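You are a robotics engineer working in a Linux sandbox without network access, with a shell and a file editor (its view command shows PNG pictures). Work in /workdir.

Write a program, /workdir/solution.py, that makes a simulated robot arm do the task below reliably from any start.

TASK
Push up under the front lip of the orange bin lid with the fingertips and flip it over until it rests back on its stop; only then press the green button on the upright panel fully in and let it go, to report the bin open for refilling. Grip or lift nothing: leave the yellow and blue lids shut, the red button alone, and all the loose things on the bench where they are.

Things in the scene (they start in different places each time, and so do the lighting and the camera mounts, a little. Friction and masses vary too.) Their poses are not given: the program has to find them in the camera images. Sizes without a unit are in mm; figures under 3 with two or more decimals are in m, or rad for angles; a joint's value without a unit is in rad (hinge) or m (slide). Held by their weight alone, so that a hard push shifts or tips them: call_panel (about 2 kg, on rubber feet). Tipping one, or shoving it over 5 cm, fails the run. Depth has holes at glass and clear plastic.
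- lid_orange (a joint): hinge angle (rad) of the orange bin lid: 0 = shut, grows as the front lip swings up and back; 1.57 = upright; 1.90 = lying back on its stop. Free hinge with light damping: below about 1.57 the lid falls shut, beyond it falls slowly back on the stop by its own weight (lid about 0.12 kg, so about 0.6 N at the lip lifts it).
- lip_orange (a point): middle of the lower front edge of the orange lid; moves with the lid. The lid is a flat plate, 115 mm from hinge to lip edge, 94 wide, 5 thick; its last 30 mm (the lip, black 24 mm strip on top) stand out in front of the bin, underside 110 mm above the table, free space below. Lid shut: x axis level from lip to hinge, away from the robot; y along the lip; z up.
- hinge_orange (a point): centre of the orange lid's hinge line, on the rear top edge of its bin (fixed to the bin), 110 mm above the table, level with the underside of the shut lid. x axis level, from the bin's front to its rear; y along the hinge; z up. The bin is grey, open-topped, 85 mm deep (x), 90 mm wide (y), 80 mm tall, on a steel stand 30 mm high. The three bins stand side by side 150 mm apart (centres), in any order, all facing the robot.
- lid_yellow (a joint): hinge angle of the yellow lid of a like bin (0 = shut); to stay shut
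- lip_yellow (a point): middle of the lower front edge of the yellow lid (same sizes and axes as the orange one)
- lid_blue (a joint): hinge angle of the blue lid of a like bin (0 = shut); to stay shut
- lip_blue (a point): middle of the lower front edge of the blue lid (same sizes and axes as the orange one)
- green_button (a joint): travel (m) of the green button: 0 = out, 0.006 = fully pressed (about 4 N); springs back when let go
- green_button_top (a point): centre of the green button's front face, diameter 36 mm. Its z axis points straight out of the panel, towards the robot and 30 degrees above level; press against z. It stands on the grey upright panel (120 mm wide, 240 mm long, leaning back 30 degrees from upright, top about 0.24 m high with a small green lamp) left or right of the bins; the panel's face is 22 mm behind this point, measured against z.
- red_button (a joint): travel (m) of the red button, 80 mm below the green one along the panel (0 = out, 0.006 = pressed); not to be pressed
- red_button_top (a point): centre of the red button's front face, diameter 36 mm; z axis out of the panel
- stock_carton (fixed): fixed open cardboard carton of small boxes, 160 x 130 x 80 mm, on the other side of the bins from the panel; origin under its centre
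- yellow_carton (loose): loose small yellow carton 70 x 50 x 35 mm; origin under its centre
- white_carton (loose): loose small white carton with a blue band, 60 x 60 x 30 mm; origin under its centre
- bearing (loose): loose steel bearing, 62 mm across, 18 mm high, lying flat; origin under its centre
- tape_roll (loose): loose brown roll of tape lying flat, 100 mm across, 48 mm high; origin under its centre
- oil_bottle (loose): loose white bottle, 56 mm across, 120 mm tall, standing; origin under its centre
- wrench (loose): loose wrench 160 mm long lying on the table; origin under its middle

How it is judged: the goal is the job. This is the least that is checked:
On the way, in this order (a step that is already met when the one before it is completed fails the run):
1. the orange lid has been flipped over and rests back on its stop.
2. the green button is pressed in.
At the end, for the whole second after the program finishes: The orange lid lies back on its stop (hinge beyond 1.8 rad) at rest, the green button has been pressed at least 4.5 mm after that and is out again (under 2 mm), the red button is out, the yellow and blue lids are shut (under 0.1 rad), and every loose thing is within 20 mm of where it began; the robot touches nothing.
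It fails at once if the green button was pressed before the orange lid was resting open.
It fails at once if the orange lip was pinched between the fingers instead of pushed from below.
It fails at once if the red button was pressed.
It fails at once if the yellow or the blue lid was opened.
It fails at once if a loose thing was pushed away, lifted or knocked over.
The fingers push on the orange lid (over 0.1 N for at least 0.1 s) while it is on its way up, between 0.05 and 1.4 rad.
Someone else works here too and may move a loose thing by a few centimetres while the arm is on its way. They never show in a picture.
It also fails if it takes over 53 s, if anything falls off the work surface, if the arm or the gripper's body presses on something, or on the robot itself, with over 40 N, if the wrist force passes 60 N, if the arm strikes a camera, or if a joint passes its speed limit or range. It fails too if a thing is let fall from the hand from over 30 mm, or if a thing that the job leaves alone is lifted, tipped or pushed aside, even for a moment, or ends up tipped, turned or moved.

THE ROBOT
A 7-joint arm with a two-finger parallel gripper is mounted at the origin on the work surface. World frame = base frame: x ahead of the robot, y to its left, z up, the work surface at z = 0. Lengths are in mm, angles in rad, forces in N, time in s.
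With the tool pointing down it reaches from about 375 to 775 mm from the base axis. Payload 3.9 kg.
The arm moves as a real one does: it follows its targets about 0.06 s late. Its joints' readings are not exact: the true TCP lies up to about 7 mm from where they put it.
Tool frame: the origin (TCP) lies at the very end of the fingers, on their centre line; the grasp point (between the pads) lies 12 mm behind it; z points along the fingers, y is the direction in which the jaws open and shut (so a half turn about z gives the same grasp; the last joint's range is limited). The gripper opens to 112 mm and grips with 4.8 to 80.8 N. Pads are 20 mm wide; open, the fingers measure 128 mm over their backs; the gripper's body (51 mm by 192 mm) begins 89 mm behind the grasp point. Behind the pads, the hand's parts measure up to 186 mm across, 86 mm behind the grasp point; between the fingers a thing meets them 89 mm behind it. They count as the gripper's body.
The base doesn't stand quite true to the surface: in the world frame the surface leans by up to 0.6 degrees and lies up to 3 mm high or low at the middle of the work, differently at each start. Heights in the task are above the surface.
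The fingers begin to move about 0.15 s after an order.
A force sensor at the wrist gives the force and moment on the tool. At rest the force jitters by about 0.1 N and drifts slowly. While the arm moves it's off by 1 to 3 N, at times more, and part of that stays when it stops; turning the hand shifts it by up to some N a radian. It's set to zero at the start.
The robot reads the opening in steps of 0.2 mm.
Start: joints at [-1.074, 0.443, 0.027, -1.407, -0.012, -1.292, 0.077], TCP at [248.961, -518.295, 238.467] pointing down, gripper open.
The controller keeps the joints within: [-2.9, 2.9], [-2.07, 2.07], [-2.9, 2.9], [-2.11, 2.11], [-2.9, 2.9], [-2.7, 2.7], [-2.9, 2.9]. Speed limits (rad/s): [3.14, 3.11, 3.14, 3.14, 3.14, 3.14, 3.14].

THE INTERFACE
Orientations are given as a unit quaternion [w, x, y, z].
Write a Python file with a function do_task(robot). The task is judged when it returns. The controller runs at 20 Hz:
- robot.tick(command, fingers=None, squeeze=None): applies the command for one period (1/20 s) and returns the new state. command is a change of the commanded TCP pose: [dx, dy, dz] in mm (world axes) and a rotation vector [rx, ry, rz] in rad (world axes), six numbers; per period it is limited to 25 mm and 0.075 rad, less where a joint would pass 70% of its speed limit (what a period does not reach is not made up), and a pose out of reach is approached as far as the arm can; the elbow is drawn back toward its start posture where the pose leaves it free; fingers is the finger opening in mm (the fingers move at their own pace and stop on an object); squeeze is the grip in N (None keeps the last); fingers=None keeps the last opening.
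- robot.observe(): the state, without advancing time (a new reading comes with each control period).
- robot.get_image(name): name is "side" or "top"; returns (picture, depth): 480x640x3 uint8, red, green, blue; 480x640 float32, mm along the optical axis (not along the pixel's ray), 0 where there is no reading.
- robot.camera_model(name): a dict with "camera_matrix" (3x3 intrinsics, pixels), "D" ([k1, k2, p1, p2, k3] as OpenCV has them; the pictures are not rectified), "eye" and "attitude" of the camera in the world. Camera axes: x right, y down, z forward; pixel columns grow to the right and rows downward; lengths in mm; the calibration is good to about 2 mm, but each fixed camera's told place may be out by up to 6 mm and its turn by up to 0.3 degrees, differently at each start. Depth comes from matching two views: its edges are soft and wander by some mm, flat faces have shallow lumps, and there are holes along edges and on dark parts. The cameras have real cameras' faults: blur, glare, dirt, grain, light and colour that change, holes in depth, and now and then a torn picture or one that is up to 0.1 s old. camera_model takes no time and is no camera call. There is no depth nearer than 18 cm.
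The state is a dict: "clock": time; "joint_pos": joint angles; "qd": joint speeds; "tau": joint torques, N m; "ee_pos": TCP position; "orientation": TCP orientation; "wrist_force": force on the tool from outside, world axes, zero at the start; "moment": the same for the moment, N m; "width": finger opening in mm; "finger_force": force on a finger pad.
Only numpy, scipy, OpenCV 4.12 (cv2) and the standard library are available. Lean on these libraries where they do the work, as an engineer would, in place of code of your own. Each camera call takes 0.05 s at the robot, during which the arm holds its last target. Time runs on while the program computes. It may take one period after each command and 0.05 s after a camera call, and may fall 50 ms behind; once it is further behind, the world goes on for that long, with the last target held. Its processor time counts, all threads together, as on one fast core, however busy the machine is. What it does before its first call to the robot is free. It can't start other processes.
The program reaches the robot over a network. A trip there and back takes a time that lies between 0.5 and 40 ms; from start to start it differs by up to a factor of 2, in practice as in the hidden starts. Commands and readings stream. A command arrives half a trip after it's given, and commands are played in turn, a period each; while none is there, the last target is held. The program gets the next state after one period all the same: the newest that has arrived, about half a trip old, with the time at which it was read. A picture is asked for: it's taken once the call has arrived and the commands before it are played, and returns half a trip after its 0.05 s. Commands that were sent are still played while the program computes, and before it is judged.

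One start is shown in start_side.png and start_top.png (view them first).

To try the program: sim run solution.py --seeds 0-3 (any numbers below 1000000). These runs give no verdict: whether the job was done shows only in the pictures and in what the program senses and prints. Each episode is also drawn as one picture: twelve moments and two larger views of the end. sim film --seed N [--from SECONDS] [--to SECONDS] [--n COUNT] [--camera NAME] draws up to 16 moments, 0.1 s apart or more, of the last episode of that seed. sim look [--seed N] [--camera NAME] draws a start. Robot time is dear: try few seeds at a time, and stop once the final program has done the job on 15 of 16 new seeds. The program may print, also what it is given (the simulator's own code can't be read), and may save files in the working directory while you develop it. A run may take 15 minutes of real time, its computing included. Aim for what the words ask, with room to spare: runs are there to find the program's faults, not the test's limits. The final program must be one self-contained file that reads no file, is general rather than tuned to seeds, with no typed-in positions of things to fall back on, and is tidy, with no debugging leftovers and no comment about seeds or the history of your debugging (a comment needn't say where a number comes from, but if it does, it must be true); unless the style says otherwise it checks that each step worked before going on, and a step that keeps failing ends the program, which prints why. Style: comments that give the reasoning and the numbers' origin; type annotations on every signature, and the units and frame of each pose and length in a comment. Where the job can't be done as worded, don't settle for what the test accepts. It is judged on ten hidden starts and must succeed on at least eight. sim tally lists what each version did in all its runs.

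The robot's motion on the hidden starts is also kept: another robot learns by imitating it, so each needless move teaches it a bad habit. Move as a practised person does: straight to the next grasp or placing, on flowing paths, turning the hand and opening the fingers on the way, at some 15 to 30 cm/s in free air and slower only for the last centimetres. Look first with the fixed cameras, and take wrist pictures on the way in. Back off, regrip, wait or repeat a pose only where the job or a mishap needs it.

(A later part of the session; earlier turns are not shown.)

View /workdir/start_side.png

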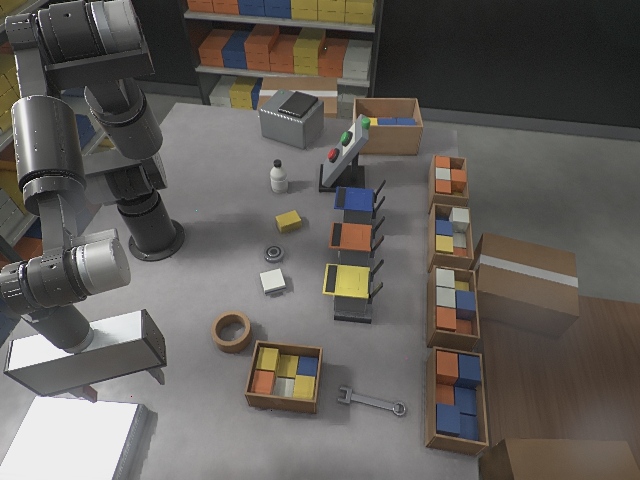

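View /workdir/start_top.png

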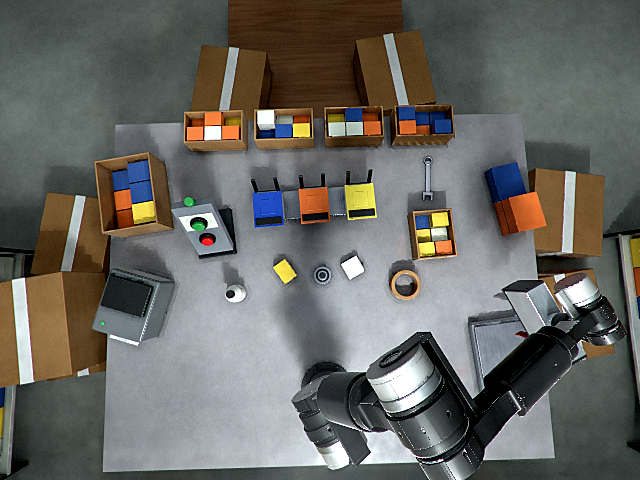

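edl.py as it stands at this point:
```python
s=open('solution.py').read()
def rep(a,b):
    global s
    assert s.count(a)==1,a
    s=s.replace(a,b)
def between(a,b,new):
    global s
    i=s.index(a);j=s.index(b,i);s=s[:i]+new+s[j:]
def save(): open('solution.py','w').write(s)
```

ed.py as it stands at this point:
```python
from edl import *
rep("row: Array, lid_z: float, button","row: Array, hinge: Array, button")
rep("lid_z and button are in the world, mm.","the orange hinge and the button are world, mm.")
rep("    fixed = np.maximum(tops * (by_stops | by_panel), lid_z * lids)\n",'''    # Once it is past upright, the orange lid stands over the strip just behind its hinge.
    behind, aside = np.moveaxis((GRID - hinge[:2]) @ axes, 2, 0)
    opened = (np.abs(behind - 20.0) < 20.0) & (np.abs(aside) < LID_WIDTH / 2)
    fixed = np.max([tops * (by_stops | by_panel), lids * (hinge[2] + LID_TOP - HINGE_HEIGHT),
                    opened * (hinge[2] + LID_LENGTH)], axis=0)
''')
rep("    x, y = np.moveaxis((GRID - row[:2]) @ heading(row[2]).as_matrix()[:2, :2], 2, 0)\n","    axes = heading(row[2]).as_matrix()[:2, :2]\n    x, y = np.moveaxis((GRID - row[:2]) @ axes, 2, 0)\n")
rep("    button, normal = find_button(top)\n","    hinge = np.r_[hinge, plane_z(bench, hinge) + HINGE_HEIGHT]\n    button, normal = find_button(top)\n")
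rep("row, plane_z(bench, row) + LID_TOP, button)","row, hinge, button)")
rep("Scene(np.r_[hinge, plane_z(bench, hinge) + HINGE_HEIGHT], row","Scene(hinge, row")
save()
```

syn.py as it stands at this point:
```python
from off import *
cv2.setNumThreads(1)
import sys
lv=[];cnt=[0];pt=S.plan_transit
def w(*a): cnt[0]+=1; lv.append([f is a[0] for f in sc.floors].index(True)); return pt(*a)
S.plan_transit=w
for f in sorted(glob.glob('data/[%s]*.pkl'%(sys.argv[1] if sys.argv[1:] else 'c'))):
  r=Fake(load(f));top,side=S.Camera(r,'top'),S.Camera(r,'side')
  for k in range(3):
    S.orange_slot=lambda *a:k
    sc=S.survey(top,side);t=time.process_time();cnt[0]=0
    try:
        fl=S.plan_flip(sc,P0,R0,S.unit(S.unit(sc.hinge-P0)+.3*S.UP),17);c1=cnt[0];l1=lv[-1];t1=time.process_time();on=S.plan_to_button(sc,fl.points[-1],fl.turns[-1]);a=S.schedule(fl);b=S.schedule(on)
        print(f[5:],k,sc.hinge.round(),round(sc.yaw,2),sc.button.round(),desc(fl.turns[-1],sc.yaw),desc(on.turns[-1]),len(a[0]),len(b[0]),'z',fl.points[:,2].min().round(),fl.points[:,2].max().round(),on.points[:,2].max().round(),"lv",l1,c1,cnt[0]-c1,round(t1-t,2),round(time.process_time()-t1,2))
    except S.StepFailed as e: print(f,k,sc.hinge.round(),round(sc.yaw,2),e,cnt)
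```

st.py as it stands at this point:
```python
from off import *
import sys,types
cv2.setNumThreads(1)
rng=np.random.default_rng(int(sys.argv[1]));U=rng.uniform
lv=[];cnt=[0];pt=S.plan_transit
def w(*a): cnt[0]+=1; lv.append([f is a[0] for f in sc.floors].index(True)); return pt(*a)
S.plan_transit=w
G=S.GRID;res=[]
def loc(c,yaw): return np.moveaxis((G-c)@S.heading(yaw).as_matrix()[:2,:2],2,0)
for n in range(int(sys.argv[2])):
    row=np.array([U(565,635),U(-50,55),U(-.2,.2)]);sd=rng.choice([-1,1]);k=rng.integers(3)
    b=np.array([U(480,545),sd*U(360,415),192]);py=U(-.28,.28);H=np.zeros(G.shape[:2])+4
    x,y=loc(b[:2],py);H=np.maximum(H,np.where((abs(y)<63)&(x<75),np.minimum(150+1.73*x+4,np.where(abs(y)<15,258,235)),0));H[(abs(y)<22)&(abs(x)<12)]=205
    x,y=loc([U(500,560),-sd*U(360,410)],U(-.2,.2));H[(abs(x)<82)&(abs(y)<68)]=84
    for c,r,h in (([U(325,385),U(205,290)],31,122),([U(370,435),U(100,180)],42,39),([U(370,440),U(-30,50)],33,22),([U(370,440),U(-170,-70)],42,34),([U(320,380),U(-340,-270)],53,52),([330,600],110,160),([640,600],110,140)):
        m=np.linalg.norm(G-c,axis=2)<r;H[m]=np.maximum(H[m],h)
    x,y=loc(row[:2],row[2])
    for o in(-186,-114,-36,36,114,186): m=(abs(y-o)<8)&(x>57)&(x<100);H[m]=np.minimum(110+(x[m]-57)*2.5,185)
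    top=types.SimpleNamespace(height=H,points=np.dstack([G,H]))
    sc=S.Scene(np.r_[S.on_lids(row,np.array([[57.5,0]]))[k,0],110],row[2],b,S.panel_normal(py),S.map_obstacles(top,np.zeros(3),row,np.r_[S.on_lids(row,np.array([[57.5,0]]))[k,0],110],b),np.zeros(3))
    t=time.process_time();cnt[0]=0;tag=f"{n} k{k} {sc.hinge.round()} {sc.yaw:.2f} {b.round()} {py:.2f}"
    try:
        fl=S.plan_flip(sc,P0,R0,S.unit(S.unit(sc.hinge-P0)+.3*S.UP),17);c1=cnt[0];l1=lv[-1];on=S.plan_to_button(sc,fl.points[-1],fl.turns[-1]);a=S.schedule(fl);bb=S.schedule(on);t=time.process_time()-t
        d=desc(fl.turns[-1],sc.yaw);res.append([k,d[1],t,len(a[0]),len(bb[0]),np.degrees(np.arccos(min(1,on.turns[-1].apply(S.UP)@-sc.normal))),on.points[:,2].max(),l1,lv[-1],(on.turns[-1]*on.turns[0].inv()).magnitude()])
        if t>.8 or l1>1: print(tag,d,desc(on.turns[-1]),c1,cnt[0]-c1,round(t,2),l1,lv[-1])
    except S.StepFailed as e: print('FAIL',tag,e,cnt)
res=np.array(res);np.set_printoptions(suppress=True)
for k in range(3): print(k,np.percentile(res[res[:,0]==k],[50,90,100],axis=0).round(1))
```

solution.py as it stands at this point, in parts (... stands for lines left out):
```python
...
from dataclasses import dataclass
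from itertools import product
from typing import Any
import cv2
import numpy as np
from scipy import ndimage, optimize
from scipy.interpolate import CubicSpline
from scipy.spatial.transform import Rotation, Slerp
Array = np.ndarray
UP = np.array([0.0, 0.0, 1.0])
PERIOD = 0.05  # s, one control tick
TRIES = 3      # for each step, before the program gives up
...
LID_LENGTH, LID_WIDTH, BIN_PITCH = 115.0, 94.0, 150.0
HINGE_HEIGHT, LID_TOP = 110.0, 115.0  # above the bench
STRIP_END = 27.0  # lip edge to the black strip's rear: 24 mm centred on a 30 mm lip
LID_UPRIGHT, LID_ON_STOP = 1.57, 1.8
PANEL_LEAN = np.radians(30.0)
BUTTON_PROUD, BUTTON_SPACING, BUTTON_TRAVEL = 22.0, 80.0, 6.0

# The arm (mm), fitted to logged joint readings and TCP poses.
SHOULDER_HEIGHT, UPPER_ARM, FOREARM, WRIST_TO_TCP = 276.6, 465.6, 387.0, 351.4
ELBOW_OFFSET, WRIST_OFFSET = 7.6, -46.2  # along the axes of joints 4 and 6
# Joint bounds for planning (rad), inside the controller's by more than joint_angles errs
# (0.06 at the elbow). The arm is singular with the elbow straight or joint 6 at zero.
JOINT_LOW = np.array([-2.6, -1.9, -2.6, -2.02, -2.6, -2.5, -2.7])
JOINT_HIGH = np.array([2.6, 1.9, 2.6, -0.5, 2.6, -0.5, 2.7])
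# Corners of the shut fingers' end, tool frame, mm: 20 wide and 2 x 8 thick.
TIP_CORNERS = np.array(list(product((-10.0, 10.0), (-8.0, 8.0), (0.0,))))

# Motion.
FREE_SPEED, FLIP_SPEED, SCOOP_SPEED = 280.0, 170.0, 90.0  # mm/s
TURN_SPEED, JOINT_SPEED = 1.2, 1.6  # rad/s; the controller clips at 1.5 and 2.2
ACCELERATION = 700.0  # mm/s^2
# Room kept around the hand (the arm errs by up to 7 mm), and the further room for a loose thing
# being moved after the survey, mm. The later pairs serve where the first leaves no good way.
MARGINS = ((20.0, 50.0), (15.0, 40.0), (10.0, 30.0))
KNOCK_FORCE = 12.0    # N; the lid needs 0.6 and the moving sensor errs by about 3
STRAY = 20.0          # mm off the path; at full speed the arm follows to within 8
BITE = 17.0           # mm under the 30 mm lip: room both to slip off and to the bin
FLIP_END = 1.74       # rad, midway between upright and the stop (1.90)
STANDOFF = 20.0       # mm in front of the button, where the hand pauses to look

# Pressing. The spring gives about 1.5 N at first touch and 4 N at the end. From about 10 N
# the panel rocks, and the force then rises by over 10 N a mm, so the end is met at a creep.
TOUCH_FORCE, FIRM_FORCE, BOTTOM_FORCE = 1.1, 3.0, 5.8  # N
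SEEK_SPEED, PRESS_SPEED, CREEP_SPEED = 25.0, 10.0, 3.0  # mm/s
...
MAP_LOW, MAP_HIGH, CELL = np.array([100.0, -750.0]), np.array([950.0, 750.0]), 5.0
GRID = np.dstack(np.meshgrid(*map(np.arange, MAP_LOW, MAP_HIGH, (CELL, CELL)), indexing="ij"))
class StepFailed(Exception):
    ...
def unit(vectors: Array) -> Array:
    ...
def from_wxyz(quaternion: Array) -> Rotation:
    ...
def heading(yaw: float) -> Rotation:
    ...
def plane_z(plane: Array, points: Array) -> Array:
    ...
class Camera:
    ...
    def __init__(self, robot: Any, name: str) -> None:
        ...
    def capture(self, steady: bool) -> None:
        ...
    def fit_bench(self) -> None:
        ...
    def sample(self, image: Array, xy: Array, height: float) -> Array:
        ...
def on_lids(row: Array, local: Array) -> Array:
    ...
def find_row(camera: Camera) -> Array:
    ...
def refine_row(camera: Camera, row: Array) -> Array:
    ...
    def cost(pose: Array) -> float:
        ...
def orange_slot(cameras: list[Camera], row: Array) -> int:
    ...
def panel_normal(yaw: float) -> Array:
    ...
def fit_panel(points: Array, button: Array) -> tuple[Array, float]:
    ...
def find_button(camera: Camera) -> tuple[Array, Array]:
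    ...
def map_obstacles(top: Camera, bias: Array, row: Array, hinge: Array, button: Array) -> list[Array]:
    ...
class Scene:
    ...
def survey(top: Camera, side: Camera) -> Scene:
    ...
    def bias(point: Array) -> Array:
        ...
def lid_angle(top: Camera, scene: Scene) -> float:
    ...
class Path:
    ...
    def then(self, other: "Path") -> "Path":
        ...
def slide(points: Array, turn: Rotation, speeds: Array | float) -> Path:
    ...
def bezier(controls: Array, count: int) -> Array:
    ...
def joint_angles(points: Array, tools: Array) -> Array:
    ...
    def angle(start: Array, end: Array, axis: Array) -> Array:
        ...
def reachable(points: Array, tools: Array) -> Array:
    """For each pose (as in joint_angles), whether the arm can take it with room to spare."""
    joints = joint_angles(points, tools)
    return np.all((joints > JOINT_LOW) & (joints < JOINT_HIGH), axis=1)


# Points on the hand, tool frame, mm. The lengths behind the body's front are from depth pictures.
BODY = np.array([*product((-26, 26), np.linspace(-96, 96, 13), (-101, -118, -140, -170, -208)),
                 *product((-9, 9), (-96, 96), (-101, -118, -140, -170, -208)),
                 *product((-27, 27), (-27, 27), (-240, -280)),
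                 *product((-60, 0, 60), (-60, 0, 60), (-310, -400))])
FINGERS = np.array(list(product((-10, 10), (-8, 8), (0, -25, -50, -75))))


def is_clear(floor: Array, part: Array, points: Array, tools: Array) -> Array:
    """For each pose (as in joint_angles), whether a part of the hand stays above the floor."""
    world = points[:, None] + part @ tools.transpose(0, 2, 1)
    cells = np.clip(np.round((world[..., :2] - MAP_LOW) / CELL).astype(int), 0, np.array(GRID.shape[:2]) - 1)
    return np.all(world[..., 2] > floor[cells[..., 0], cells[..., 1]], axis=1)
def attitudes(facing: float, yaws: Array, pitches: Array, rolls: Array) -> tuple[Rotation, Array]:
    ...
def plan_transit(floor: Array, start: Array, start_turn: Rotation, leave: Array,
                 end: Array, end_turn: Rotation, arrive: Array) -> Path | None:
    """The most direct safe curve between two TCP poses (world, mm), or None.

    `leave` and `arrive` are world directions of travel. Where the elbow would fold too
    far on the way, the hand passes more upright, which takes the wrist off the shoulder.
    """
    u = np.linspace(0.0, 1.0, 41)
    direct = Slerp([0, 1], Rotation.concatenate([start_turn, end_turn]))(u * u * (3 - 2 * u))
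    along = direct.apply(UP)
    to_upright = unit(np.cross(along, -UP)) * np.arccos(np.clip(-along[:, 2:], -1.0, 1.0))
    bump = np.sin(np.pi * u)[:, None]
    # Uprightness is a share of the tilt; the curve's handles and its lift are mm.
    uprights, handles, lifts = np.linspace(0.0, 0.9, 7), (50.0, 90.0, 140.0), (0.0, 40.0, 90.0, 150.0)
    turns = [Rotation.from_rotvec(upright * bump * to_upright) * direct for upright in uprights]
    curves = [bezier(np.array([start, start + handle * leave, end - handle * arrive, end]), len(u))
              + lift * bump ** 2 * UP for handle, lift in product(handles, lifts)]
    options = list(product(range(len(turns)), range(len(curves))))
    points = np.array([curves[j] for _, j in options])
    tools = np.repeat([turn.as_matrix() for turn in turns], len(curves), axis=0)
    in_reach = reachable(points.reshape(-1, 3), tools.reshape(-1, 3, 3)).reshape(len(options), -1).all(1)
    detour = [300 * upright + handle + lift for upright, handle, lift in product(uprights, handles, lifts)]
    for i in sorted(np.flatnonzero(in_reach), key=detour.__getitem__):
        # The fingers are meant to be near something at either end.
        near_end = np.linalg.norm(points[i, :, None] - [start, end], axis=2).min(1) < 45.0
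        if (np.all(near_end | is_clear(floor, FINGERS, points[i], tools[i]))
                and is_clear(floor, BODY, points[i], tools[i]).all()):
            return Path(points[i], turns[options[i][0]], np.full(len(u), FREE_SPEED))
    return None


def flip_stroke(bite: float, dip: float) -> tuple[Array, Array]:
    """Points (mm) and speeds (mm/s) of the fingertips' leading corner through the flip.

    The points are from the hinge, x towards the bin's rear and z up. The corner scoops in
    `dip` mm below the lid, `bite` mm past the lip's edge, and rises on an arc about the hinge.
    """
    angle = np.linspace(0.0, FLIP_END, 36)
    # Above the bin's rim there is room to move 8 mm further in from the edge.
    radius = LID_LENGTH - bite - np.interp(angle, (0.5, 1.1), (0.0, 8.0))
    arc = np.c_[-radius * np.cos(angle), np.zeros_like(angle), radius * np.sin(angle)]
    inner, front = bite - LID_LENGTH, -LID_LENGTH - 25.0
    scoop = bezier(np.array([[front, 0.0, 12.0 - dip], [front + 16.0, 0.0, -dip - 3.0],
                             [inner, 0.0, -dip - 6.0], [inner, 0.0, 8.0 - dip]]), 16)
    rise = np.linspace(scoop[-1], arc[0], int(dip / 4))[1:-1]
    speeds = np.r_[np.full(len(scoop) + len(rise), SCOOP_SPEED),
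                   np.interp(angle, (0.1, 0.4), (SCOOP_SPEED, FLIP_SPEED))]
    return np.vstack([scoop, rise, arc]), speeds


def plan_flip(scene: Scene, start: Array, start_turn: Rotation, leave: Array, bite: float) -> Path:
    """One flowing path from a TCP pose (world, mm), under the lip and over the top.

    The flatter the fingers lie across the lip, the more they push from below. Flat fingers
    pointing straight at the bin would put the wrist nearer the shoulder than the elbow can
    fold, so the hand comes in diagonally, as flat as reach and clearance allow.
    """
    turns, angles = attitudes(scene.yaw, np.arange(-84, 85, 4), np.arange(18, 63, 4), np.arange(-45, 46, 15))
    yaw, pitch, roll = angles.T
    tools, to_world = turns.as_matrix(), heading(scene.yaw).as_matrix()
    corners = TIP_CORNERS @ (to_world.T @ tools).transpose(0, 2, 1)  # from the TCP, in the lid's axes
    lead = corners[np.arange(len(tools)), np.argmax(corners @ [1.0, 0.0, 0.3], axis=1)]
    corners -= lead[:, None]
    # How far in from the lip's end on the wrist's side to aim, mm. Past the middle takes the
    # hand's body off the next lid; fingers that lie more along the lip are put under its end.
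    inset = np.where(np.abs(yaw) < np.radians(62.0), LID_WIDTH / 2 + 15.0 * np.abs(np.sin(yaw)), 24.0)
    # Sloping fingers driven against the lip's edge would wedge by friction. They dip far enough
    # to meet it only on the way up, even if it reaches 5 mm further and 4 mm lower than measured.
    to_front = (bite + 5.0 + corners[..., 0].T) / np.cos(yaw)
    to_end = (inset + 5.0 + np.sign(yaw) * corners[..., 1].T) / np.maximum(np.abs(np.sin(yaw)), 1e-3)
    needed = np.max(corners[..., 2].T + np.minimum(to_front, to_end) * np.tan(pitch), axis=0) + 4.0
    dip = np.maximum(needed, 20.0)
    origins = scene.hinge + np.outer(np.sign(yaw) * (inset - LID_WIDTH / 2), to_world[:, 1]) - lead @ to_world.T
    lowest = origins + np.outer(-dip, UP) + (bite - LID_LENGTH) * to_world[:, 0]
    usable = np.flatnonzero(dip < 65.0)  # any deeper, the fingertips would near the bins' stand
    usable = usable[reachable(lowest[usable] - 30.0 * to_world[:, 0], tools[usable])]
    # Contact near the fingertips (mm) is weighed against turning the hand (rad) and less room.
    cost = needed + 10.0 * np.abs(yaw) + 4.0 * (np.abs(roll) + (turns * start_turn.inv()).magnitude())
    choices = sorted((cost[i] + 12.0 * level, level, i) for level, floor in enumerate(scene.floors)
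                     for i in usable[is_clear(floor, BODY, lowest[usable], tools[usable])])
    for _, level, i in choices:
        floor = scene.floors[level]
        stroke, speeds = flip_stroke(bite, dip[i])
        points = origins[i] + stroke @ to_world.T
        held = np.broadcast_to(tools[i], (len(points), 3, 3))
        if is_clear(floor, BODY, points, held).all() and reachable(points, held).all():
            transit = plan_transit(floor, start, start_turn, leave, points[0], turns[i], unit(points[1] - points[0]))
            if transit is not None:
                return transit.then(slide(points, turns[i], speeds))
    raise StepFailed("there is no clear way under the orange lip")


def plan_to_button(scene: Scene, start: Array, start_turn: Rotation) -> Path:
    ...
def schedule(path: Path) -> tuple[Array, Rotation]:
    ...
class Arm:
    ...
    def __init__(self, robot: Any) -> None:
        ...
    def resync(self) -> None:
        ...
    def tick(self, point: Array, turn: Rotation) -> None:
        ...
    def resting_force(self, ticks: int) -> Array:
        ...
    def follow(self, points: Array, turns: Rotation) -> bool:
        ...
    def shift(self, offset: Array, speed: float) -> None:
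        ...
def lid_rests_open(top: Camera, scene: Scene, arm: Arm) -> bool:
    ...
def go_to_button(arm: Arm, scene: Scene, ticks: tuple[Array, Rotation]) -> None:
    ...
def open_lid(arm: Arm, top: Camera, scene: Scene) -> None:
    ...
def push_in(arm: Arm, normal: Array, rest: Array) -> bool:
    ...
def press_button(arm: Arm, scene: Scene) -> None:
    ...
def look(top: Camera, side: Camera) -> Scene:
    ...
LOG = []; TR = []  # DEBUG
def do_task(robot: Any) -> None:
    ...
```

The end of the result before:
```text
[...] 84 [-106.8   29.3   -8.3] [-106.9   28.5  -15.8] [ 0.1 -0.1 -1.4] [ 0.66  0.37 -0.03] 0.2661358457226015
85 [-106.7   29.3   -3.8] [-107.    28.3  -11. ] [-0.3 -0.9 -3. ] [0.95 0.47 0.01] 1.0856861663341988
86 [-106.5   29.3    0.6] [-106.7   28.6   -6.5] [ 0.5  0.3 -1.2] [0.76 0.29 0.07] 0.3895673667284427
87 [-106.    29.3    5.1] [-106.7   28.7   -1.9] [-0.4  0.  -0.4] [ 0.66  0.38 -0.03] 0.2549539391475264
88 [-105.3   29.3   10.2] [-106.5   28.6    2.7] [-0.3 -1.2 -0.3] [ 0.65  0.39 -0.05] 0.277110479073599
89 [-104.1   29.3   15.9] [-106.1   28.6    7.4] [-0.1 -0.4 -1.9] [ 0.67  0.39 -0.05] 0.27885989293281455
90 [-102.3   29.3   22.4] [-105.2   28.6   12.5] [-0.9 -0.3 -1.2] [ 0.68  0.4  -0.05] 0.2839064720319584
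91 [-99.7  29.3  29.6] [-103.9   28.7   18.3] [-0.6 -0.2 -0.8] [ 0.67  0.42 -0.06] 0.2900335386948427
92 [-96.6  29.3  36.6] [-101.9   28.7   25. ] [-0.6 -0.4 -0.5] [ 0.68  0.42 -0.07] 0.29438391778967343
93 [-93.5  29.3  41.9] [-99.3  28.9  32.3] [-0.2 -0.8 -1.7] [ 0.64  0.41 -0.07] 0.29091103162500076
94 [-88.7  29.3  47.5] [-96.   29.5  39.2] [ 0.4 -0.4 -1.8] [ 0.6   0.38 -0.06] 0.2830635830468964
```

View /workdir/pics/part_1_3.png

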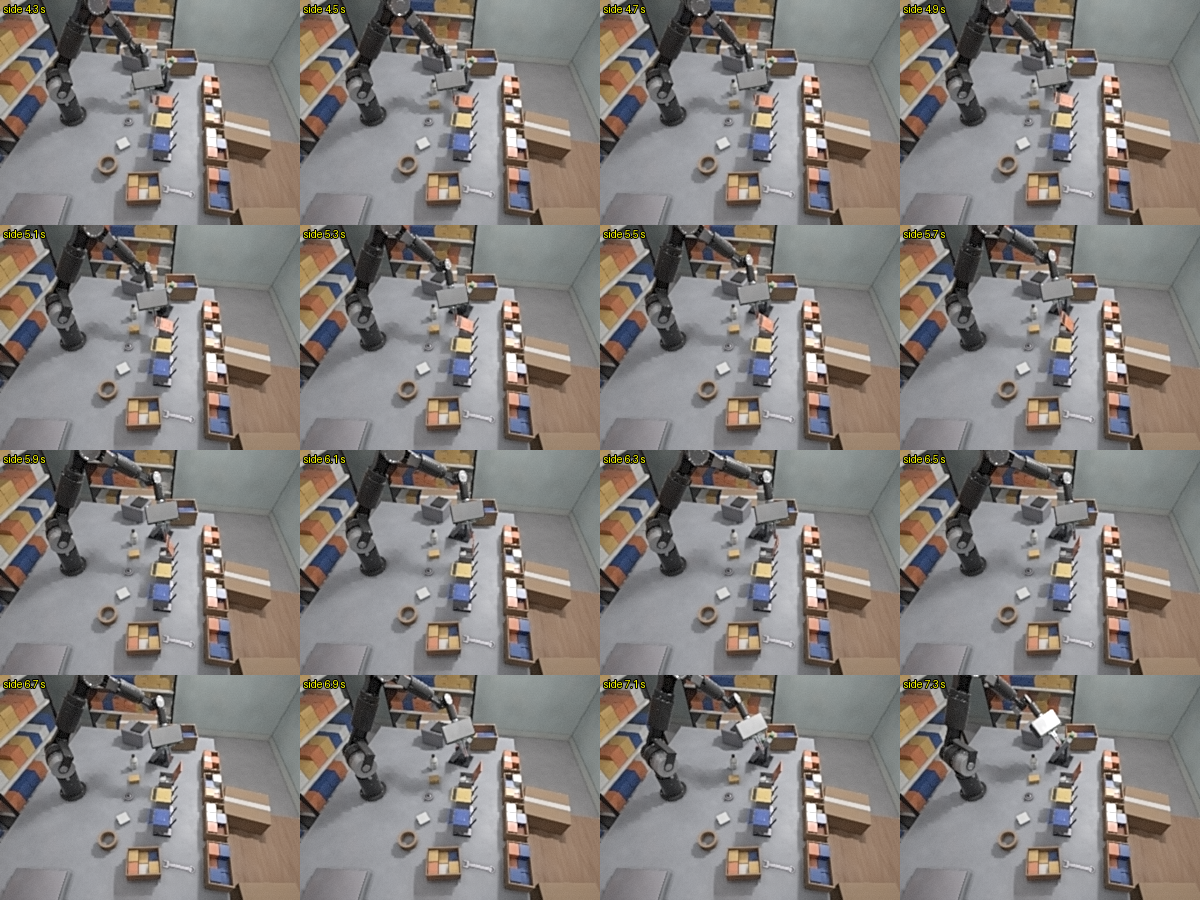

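```bash
cd /workdir; cat > cal.py <<'E'
import pickle,glob,os,sys,numpy as np,solution as S
np.set_printoptions(linewidth=200,suppress=True)
t=np.linspace(0,1,100)[:,None]
E=np.vstack([[-115,-47,0]+t*[0,94,0],[-115,-47,0]+t*[30,0,0],[-115,47,0]+t*[30,0,0]])
for f in sorted(glob.glob('data/r*.pkl'),key=os.path.getmtime)[-int(sys.argv[1]):]:
    _,L,sc,*_=pickle.load(open(f,'rb'));H=S.heading(-sc['yaw'])
    ff=np.array([s['finger_force'] for _,s in L]);j=np.argmax(ff>.05);o=[]
    for i in (j-1,j):
        s=L[i][1];p=H.apply(s['ee_pos']-sc['hinge']);T=H*S.from_wxyz(s['orientation']);q=T.inv().apply(E-p);d=-q[:,2]
        g=np.max([abs(q[:,0])-10-.05*d,abs(q[:,1])-8-.09*d,-d],axis=0);k=g.argmin();o.append(g[k].round(1))
    k0=j+np.argmax(ff[j:]<.02)
    print(f[5:],'gap',np.array(o),'tool',q[k].round(),'tcp',p.round(),T.apply(S.UP).round(2),'ff max %.1f n %d'%(ff[j:k0].max(),k0-j),'end',H.apply(L[k0][1]['ee_pos']-sc['hinge']).round())
E
python3 cal.py 6
```

```text
r357789.pkl gap [-2.5 -6.3] tool [ -5.  -4. -26.] tcp [-102.   10.  -13.] [ 0.64  0.7  -0.31] ff max 0.5 n 24 end [ 7. 13. 82.]
r359356.pkl gap [-5.2 -7.3] tool [ -4.  -4. -37.] tcp [-104.    6.  -29.] [ 0.37  0.64 -0.67] ff max 0.7 n 28 end [ 9.  3. 84.]
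r360861.pkl gap [2.8 2.3] tool [ 15. -10. -54.] tcp [-112.   28.  -54.] [ 0.26 -0.53 -0.81] ff max 2.4 n 35 end [ 4. 34. 89.]
r358333.pkl gap [ 1.7 -0.3] tool [  1. -12. -52.] tcp [-110.  -15.  -43.] [ 0.3   0.62 -0.72] ff max 4.9 n 33 end [  3. -20.  96.]
r395389.pkl gap [-3.4 -6.1] tool [  5.  -5. -30.] tcp [-108.   22.  -15.] [ 0.43  0.75 -0.5 ] ff max 0.5 n 27 end [ 3. 18. 95.]
r340032.pkl gap [-6.2 -8.5] tool [  3.  -1. -25.] tcp [-107.  -20.  -22.] [ 0.43 -0.31 -0.85] ff max 0.9 n 28 end [  4. -13.  92.]
```

```bash
cd /workdir; cat > ed.py <<'E'
from edl import *
rep("-2.6, -2.02, -2.6, -2.5, -2.7]","-2.6, -2.01, -2.6, -2.5, -2.65]")
rep("-0.5, 2.6, -0.5, 2.7]","-0.5, 2.6, -0.5, 2.65]")
rep("(0.06 at the elbow)","(0.07 at the elbow)")
rep("follows to within 8","follows to about 10")
rep("BITE = 17.0","BITE = 16.0")
rep("FINGERS = np.array(list(product((-10, 10), (-8, 8), (0, -25, -50, -75))))\n",'''# The shut fingers' edges and the middles of their faces; they thicken towards the body.
FINGERS = np.array([(i * (10.0 + 0.05 * back), j * (8.0 + 0.08 * back), -back)
                    for back in np.arange(0.0, 81.0, 3.0) for i, j in product((-1, 0, 1), repeat=2) if i or j])
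''')
rep("is_clear(floor, FINGERS,","is_clear(floor, FINGERS[::5],")
rep("[[front, 0.0, 12.0 - dip], [front + 16.0, 0.0, -dip - 3.0],\n                             [inner, 0.0, -dip - 6.0], [inner, 0.0, 8.0 - dip]]","[[front, 0.0, 10.0 - dip], [front + 16.0, 0.0, -dip - 2.0],\n                             [inner, 0.0, -dip - 5.0], [inner, 0.0, 3.0 - dip]]")
rep("# Above the bin's rim there is room to move 8 mm","# Above the bin's rim there is room to move 9 mm")
rep("(0.5, 1.1), (0.0, 8.0)","(0.4, 1.0), (0.0, 9.0)")
between("    yaw, pitch, roll = angles.T\n    tools, to_world","    # Contact near the fingertips",'''    to_world = heading(scene.yaw).as_matrix()
    # A first sifting, by reach to a point in front of the lip.
    front = scene.hinge + to_world @ [-LID_LENGTH - 15.0, 0.0, -30.0]
    sifted = np.flatnonzero(reachable(np.tile(front, (len(turns), 1)), turns.as_matrix()))
    # Each attitude is tried with two aims, in mm from the lip's middle away from the wrist. Past the
    # middle takes the hand's body off the next lid; under the near end the fingers need dip less.
    turns, (yaw, _, roll) = turns[np.tile(sifted, 2)], angles[np.tile(sifted, 2)].T
    aim = np.repeat((14.0, -24.0), len(sifted)) * np.sin(yaw)
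    tools = turns.as_matrix()
    to_lid = (to_world.T @ tools).transpose(0, 2, 1)
    corners = TIP_CORNERS @ to_lid  # from the TCP, in the lid's axes
    lead = corners[np.arange(len(tools)), np.argmax(corners @ [1.0, 0.0, 0.3], axis=1)]
    # Sloping fingers driven against the lip's edge would wedge by friction. They dip far enough
    # to meet it only on the way up, even if it reaches 4 mm further and lower than measured.
    x, y, z = np.moveaxis(FINGERS @ to_lid - lead[:, None], 2, 0)
    under_lid = (x > -bite - 4.0) & (np.abs(y + aim[:, None]) < LID_WIDTH / 2 + 4.0)
    needed = np.max(z * under_lid, axis=1) + 4.0
    dip = np.maximum(needed, 20.0)
    origins = scene.hinge + np.outer(aim, to_world[:, 1]) - lead @ to_world.T
    lowest = origins + np.outer(-dip, UP) + (bite - LID_LENGTH) * to_world[:, 0]
    # Any deeper than 65 mm, the fingertips would near the bins' stand.
    usable = np.flatnonzero((dip < 65.0) & reachable(lowest - 30.0 * to_world[:, 0], tools))
''')
rep("    # Contact near the fingertips (mm) is weighed against turning the hand (rad) and less room.\n    cost = needed + 10.0","    # Contact near the fingertips (mm) is weighed against an aim off the middle (mm), turning the\n    # hand (rad) and less room.\n    cost = needed + 0.2 * np.abs(aim) + 10.0")
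save()
E
python3 ed.py; sed -i 's/S.UP),17)/S.UP),S.BITE)/' st.py syn.py off.py; sed -i 's/l1>1/l1>2/; s/^for k in range(3): print(k,/for k in range(3): print(k,np.bincount(res[res[:,0]==k,7].astype(int)),/' st.py
export OMP_NUM_THREADS=1 OPENBLAS_NUM_THREADS=1; python3 syn.py r 2>/dev/null; python3 st.py 1 200 2>/dev/null
```

```text
r340032.pkl 0 [ 649. -113.  110.] -0.08 [522. 413. 196.] [48. 18.  0. 26.] [ -7.  35. -15.  35.] 82 57 z 79.0 238.0 214.0 lv 0 2 1 0.13 0.02
r340032.pkl 1 [661.  36. 111.] -0.08 [522. 413. 196.] [ 68.  34. -45.  61.] [ -7.  35. -15.  35.] 104 46 z 62.0 238.0 229.0 lv 0 1 1 0.1 0.02
r340032.pkl 2 [673. 186. 113.] -0.08 [522. 413. 196.] [-36.  62.  30.  67.] [-7. 35.  0. 35.] 113 33 z 52.0 270.0 256.0 lv 0 1 1 0.15 0.02
r357789.pkl 0 [ 658. -155.  110.] -0.13 [551. 369. 193.] [ 44.  18. -15.  24.] [ -3.  55. -60.  55.] 80 53 z 78.0 238.0 210.0 lv 0 1 1 0.11 0.02
r357789.pkl 1 [677.  -6. 110.] -0.13 [551. 369. 193.] [ 64.  26. -45.  48.] [  7.  55. -60.  55.] 99 43 z 77.0 238.0 214.0 lv 0 1 1 0.1 0.02
r357789.pkl 2 [696. 143. 110.] -0.13 [551. 369. 193.] [-36.  54. -15.  60.] [-13.  45. -30.  46.] 109 31 z 57.0 240.0 212.0 lv 0 1 1 0.15 0.02
r358333.pkl 0 [ 633. -173.  109.] -0.12 [ 524. -365.  190.] [ 48.  26. -30.  36.] [  4.  30. -45.  30.] 81 28 z 74.0 238.0 212.0 lv 0 1 1 0.09 0.02
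r358333.pkl 1 [652. -24. 110.] -0.12 [ 524. -365.  190.] [ 68.  38. -45.  64.] [  4.  30. -75.  30.] 98 40 z 57.0 238.0 227.0 lv 0 1 1 0.1 0.02
r358333.pkl 2 [671. 125. 112.] -0.12 [ 524. -365.  190.] [-44.  38.   0.  47.] [ -6.  40. -30.  40.] 111 61 z 73.0 332.0 260.0 lv 0 2 1 0.12 0.02
r359356.pkl 0 [ 661. -126.  109.] -0.07 [ 496. -367.  189.] [ 48.  26. -30.  36.] [  1.  30. -45.  30.] 84 33 z 74.0 238.0 210.0 lv 0 1 1 0.1 0.02
r359356.pkl 1 [671.  24. 111.] -0.07 [ 496. -367.  189.] [ 64.  26. -45.  48.] [  1.  30. -75.  30.] 100 45 z 78.0 238.0 227.0 lv 0 1 1 0.1 0.02
r359356.pkl 2 [681. 173. 113.] -0.07 [ 496. -367.  189.] [-40.  34.  15.  41.] [  1.  30. -15.  30.] 109 66 z 82.0 280.0 225.0 lv 0 1 1 0.12 0.02
r360861.pkl 0 [ 641. -177.  109.] 0.02 [529. 394. 191.] [ 32.  18. -15.  21.] [-13.  35. -15.  36.] 77 61 z 77.0 238.0 221.0 lv 0 2 1 0.11 0.02
r360861.pkl 1 [638. -27. 109.] 0.02 [529. 394. 191.] [ 56.  30. -45.  46.] [-13.  35. -15.  36.] 89 48 z 77.0 238.0 265.0 lv 0 1 1 0.08 0.02
r360861.pkl 2 [634. 123. 109.] 0.02 [529. 394. 191.] [-60.  38.  15.  57.] [-13.  30.  45.  31.] 107 31 z 66.0 329.0 212.0 lv 1 24 1 0.22 0.02
r395389.pkl 0 [ 656. -167.  111.] -0.04 [ 490. -405.  198.] [ 40.  26. -15.  32.] [  2.  30. -30.  30.] 80 34 z 79.0 238.0 254.0 lv 0 1 1 0.14 0.02
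r395389.pkl 1 [661. -17. 111.] -0.04 [ 490. -405.  198.] [ 60.  30. -45.  49.] [  2.  30. -75.  30.] 93 43 z 77.0 238.0 220.0 lv 0 1 1 0.1 0.03
r395389.pkl 2 [667. 133. 111.] -0.04 [ 490. -405.  198.] [-76.  22.   0.  59.] [  2.  30. -45.  30.] 106 69 z 80.0 344.0 229.0 lv 0 2 1 0.13 0.03
FAIL 8 k2 [642. 205. 110.] 0.05 [514. 377. 192.] -0.06 there is no clear way under the orange lip [0]
FAIL 16 k0 [ 665. -172.  110.] 0.19 [ 504. -363.  192.] 0.08 there is no clear way under the orange lip [0]
FAIL 40 k2 [618. 152. 110.] 0.04 [ 513. -364.  192.] 0.24 there is no clear way under the orange lip [0]
FAIL 45 k2 [639. 160. 110.] -0.11 [493. 377. 192.] 0.27 there is no clear way under the orange lip [0]
FAIL 135 k2 [619. 152. 110.] 0.06 [523. 403. 192.] -0.22 there is no clear way under the orange lip [25]
FAIL 143 k2 [649. 186. 110.] -0.12 [490. 382. 192.] 0.13 there is no clear way under the orange lip [0]
0 [61  1] [[  0.   22.    0.1  82.   48.    8.7 221.6   0.    0.    1.3]
 [  0.   34.    0.2  84.   54.9  30.  260.3   0.    0.    2.3]
 [  0.   58.    0.2  85.   62.   30.7 369.1   1.    1.    2.5]]
1 [39  9 16] [[  1.   30.    0.1  93.   44.5   9.8 228.2   0.    0.    1. ]
 [  1.   40.8   0.1 102.   48.   30.  265.4   2.    0.    1.6]
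 [  1.   50.    0.2 108.   53.   30.7 304.1   2.    0.    1.9]]
2 [33 11 24] [[  2.   42.    0.1 109.   57.5   5.  252.5   1.    0.    1. ]
 [  2.   50.    0.2 113.   69.   22.7 264.6   2.    0.    1.4]
 [  2.   62.    0.2 120.   73.   30.7 304.    2.    0.    1.8]]
```

```bash
cd /workdir; cat > ed.py <<'E'
from edl import *
rep("np.arange(18, 63, 4), np.arange(-45, 46, 15))","np.arange(18, 63, 4), np.arange(-60, 61, 15))")
rep("with two aims","with three aims")
rep("np.tile(sifted, 2)], angles[np.tile(sifted, 2)]","np.tile(sifted, 3)], angles[np.tile(sifted, 3)]")
rep("(14.0, -24.0)","(14.0, -22.0, -30.0)")
rep("0.2 * np.abs(aim)","0.015 * aim ** 2")
rep("(10.0, 30.0))","(10.0, 30.0), (5.0, 25.0))")
rep("cost[i] + 12.0 * level,","cost[i] + 8.0 * level ** 2,")
save()
E
python3 ed.py; export OMP_NUM_THREADS=1 OPENBLAS_NUM_THREADS=1; python3 syn.py r 2>/dev/null; python3 st.py 1 200 2>/dev/null
```

```text
r340032.pkl 0 [ 649. -113.  110.] -0.08 [522. 413. 196.] [52. 18.  0. 28.] [ -7.  35. -15.  35.] 84 56 z 79.0 238.0 214.0 lv 0 2 1 0.25 0.02
r340032.pkl 1 [661.  36. 111.] -0.08 [522. 413. 196.] [-60.  38.  60.  57.] [-7. 35. 90. 35.] 105 39 z 74.0 332.0 217.0 lv 0 5 1 0.22 0.02
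r340032.pkl 2 [673. 186. 113.] -0.08 [522. 413. 196.] [-40.  54.  30.  61.] [-7. 35.  0. 35.] 110 33 z 63.0 240.0 256.0 lv 1 1 1 0.31 0.02
r357789.pkl 0 [ 658. -155.  110.] -0.13 [551. 369. 193.] [ 48.  18. -15.  26.] [ -3.  55. -60.  55.] 82 49 z 78.0 238.0 248.0 lv 0 1 1 0.22 0.02
r357789.pkl 1 [677.  -6. 110.] -0.13 [551. 369. 193.] [ 64.  26. -45.  48.] [  7.  55. -60.  55.] 99 43 z 77.0 238.0 214.0 lv 0 1 1 0.2 0.01
r357789.pkl 2 [696. 143. 110.] -0.13 [551. 369. 193.] [-40.  42.  60.  50.] [-13.  35.  75.  36.] 110 30 z 76.0 333.0 215.0 lv 0 1 1 0.32 0.02
r358333.pkl 0 [ 633. -173.  109.] -0.12 [ 524. -365.  190.] [ 48.  26. -30.  36.] [  4.  30. -45.  30.] 81 28 z 74.0 238.0 212.0 lv 0 1 1 0.18 0.02
r358333.pkl 1 [652. -24. 110.] -0.12 [ 524. -365.  190.] [ 64.  30. -60.  53.] [  4.  30. -90.  30.] 91 35 z 77.0 238.0 214.0 lv 1 1 1 0.17 0.02
r358333.pkl 2 [671. 125. 112.] -0.12 [ 524. -365.  190.] [-44.  38.   0.  47.] [ -6.  40. -30.  40.] 111 61 z 73.0 332.0 260.0 lv 0 2 1 0.23 0.02
r359356.pkl 0 [ 661. -126.  109.] -0.07 [ 496. -367.  189.] [ 48.  26. -30.  36.] [  1.  30. -45.  30.] 84 33 z 74.0 238.0 210.0 lv 0 1 1 0.23 0.02
r359356.pkl 1 [671.  24. 111.] -0.07 [ 496. -367.  189.] [ 64.  26. -45.  48.] [  1.  30. -75.  30.] 100 45 z 78.0 238.0 227.0 lv 0 2 1 0.2 0.02
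r359356.pkl 2 [681. 173. 113.] -0.07 [ 496. -367.  189.] [-40.  34.  15.  41.] [  1.  30. -15.  30.] 112 65 z 82.0 335.0 225.0 lv 0 1 1 0.26 0.02
r360861.pkl 0 [ 641. -177.  109.] 0.02 [529. 394. 191.] [ 32.  18. -15.  21.] [-13.  35. -15.  36.] 77 61 z 77.0 238.0 221.0 lv 0 2 1 0.23 0.02
r360861.pkl 1 [638. -27. 109.] 0.02 [529. 394. 191.] [ 56.  30. -60.  46.] [-13.  35. -15.  36.] 87 48 z 81.0 238.0 224.0 lv 0 1 1 0.16 0.02
r360861.pkl 2 [634. 123. 109.] 0.02 [529. 394. 191.] [ 84.  50. -15.  85.] [-13.  35. -15.  36.] 97 45 z 69.0 238.0 222.0 lv 1 23 1 0.26 0.02
r395389.pkl 0 [ 656. -167.  111.] -0.04 [ 490. -405.  198.] [ 40.  26. -15.  32.] [  2.  30. -30.  30.] 80 34 z 79.0 238.0 254.0 lv 0 1 1 0.24 0.02
r395389.pkl 1 [661. -17. 111.] -0.04 [ 490. -405.  198.] [ 60.  30. -45.  49.] [  2.  30. -75.  30.] 93 43 z 77.0 238.0 220.0 lv 0 1 1 0.18 0.02
r395389.pkl 2 [667. 133. 111.] -0.04 [ 490. -405.  198.] [-76.  22.   0.  59.] [  2.  30. -45.  30.] 106 69 z 80.0 344.0 229.0 lv 0 5 1 0.24 0.02
0 [61  2] [[  0.   22.    0.2  82.   48.    8.7 221.8   0.    0.    1.3]
 [  0.   34.    0.3  84.   54.   30.  260.8   0.    0.    2.2]
 [  0.   46.    0.3  85.   61.   30.7 369.1   1.    0.    2.5]]
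1 [48 16] [[  1.   34.    0.2  93.   45.    9.8 223.7   0.    0.    0.9]
 [  1.   50.    0.2 101.   49.   30.  264.1   1.    0.    1.4]
 [  1.   50.    0.3 104.   60.   30.7 312.4   1.    0.    1.9]]
2 [25 48] [[  2.   46.    0.2 104.   47.    5.  227.1   1.    0.    1. ]
 [  2.   50.    0.3 109.8  64.   25.8 263.3   1.    0.    1.5]
 [  2.   62.    0.3 113.   70.   30.7 313.6   1.    0.    1.7]]
```

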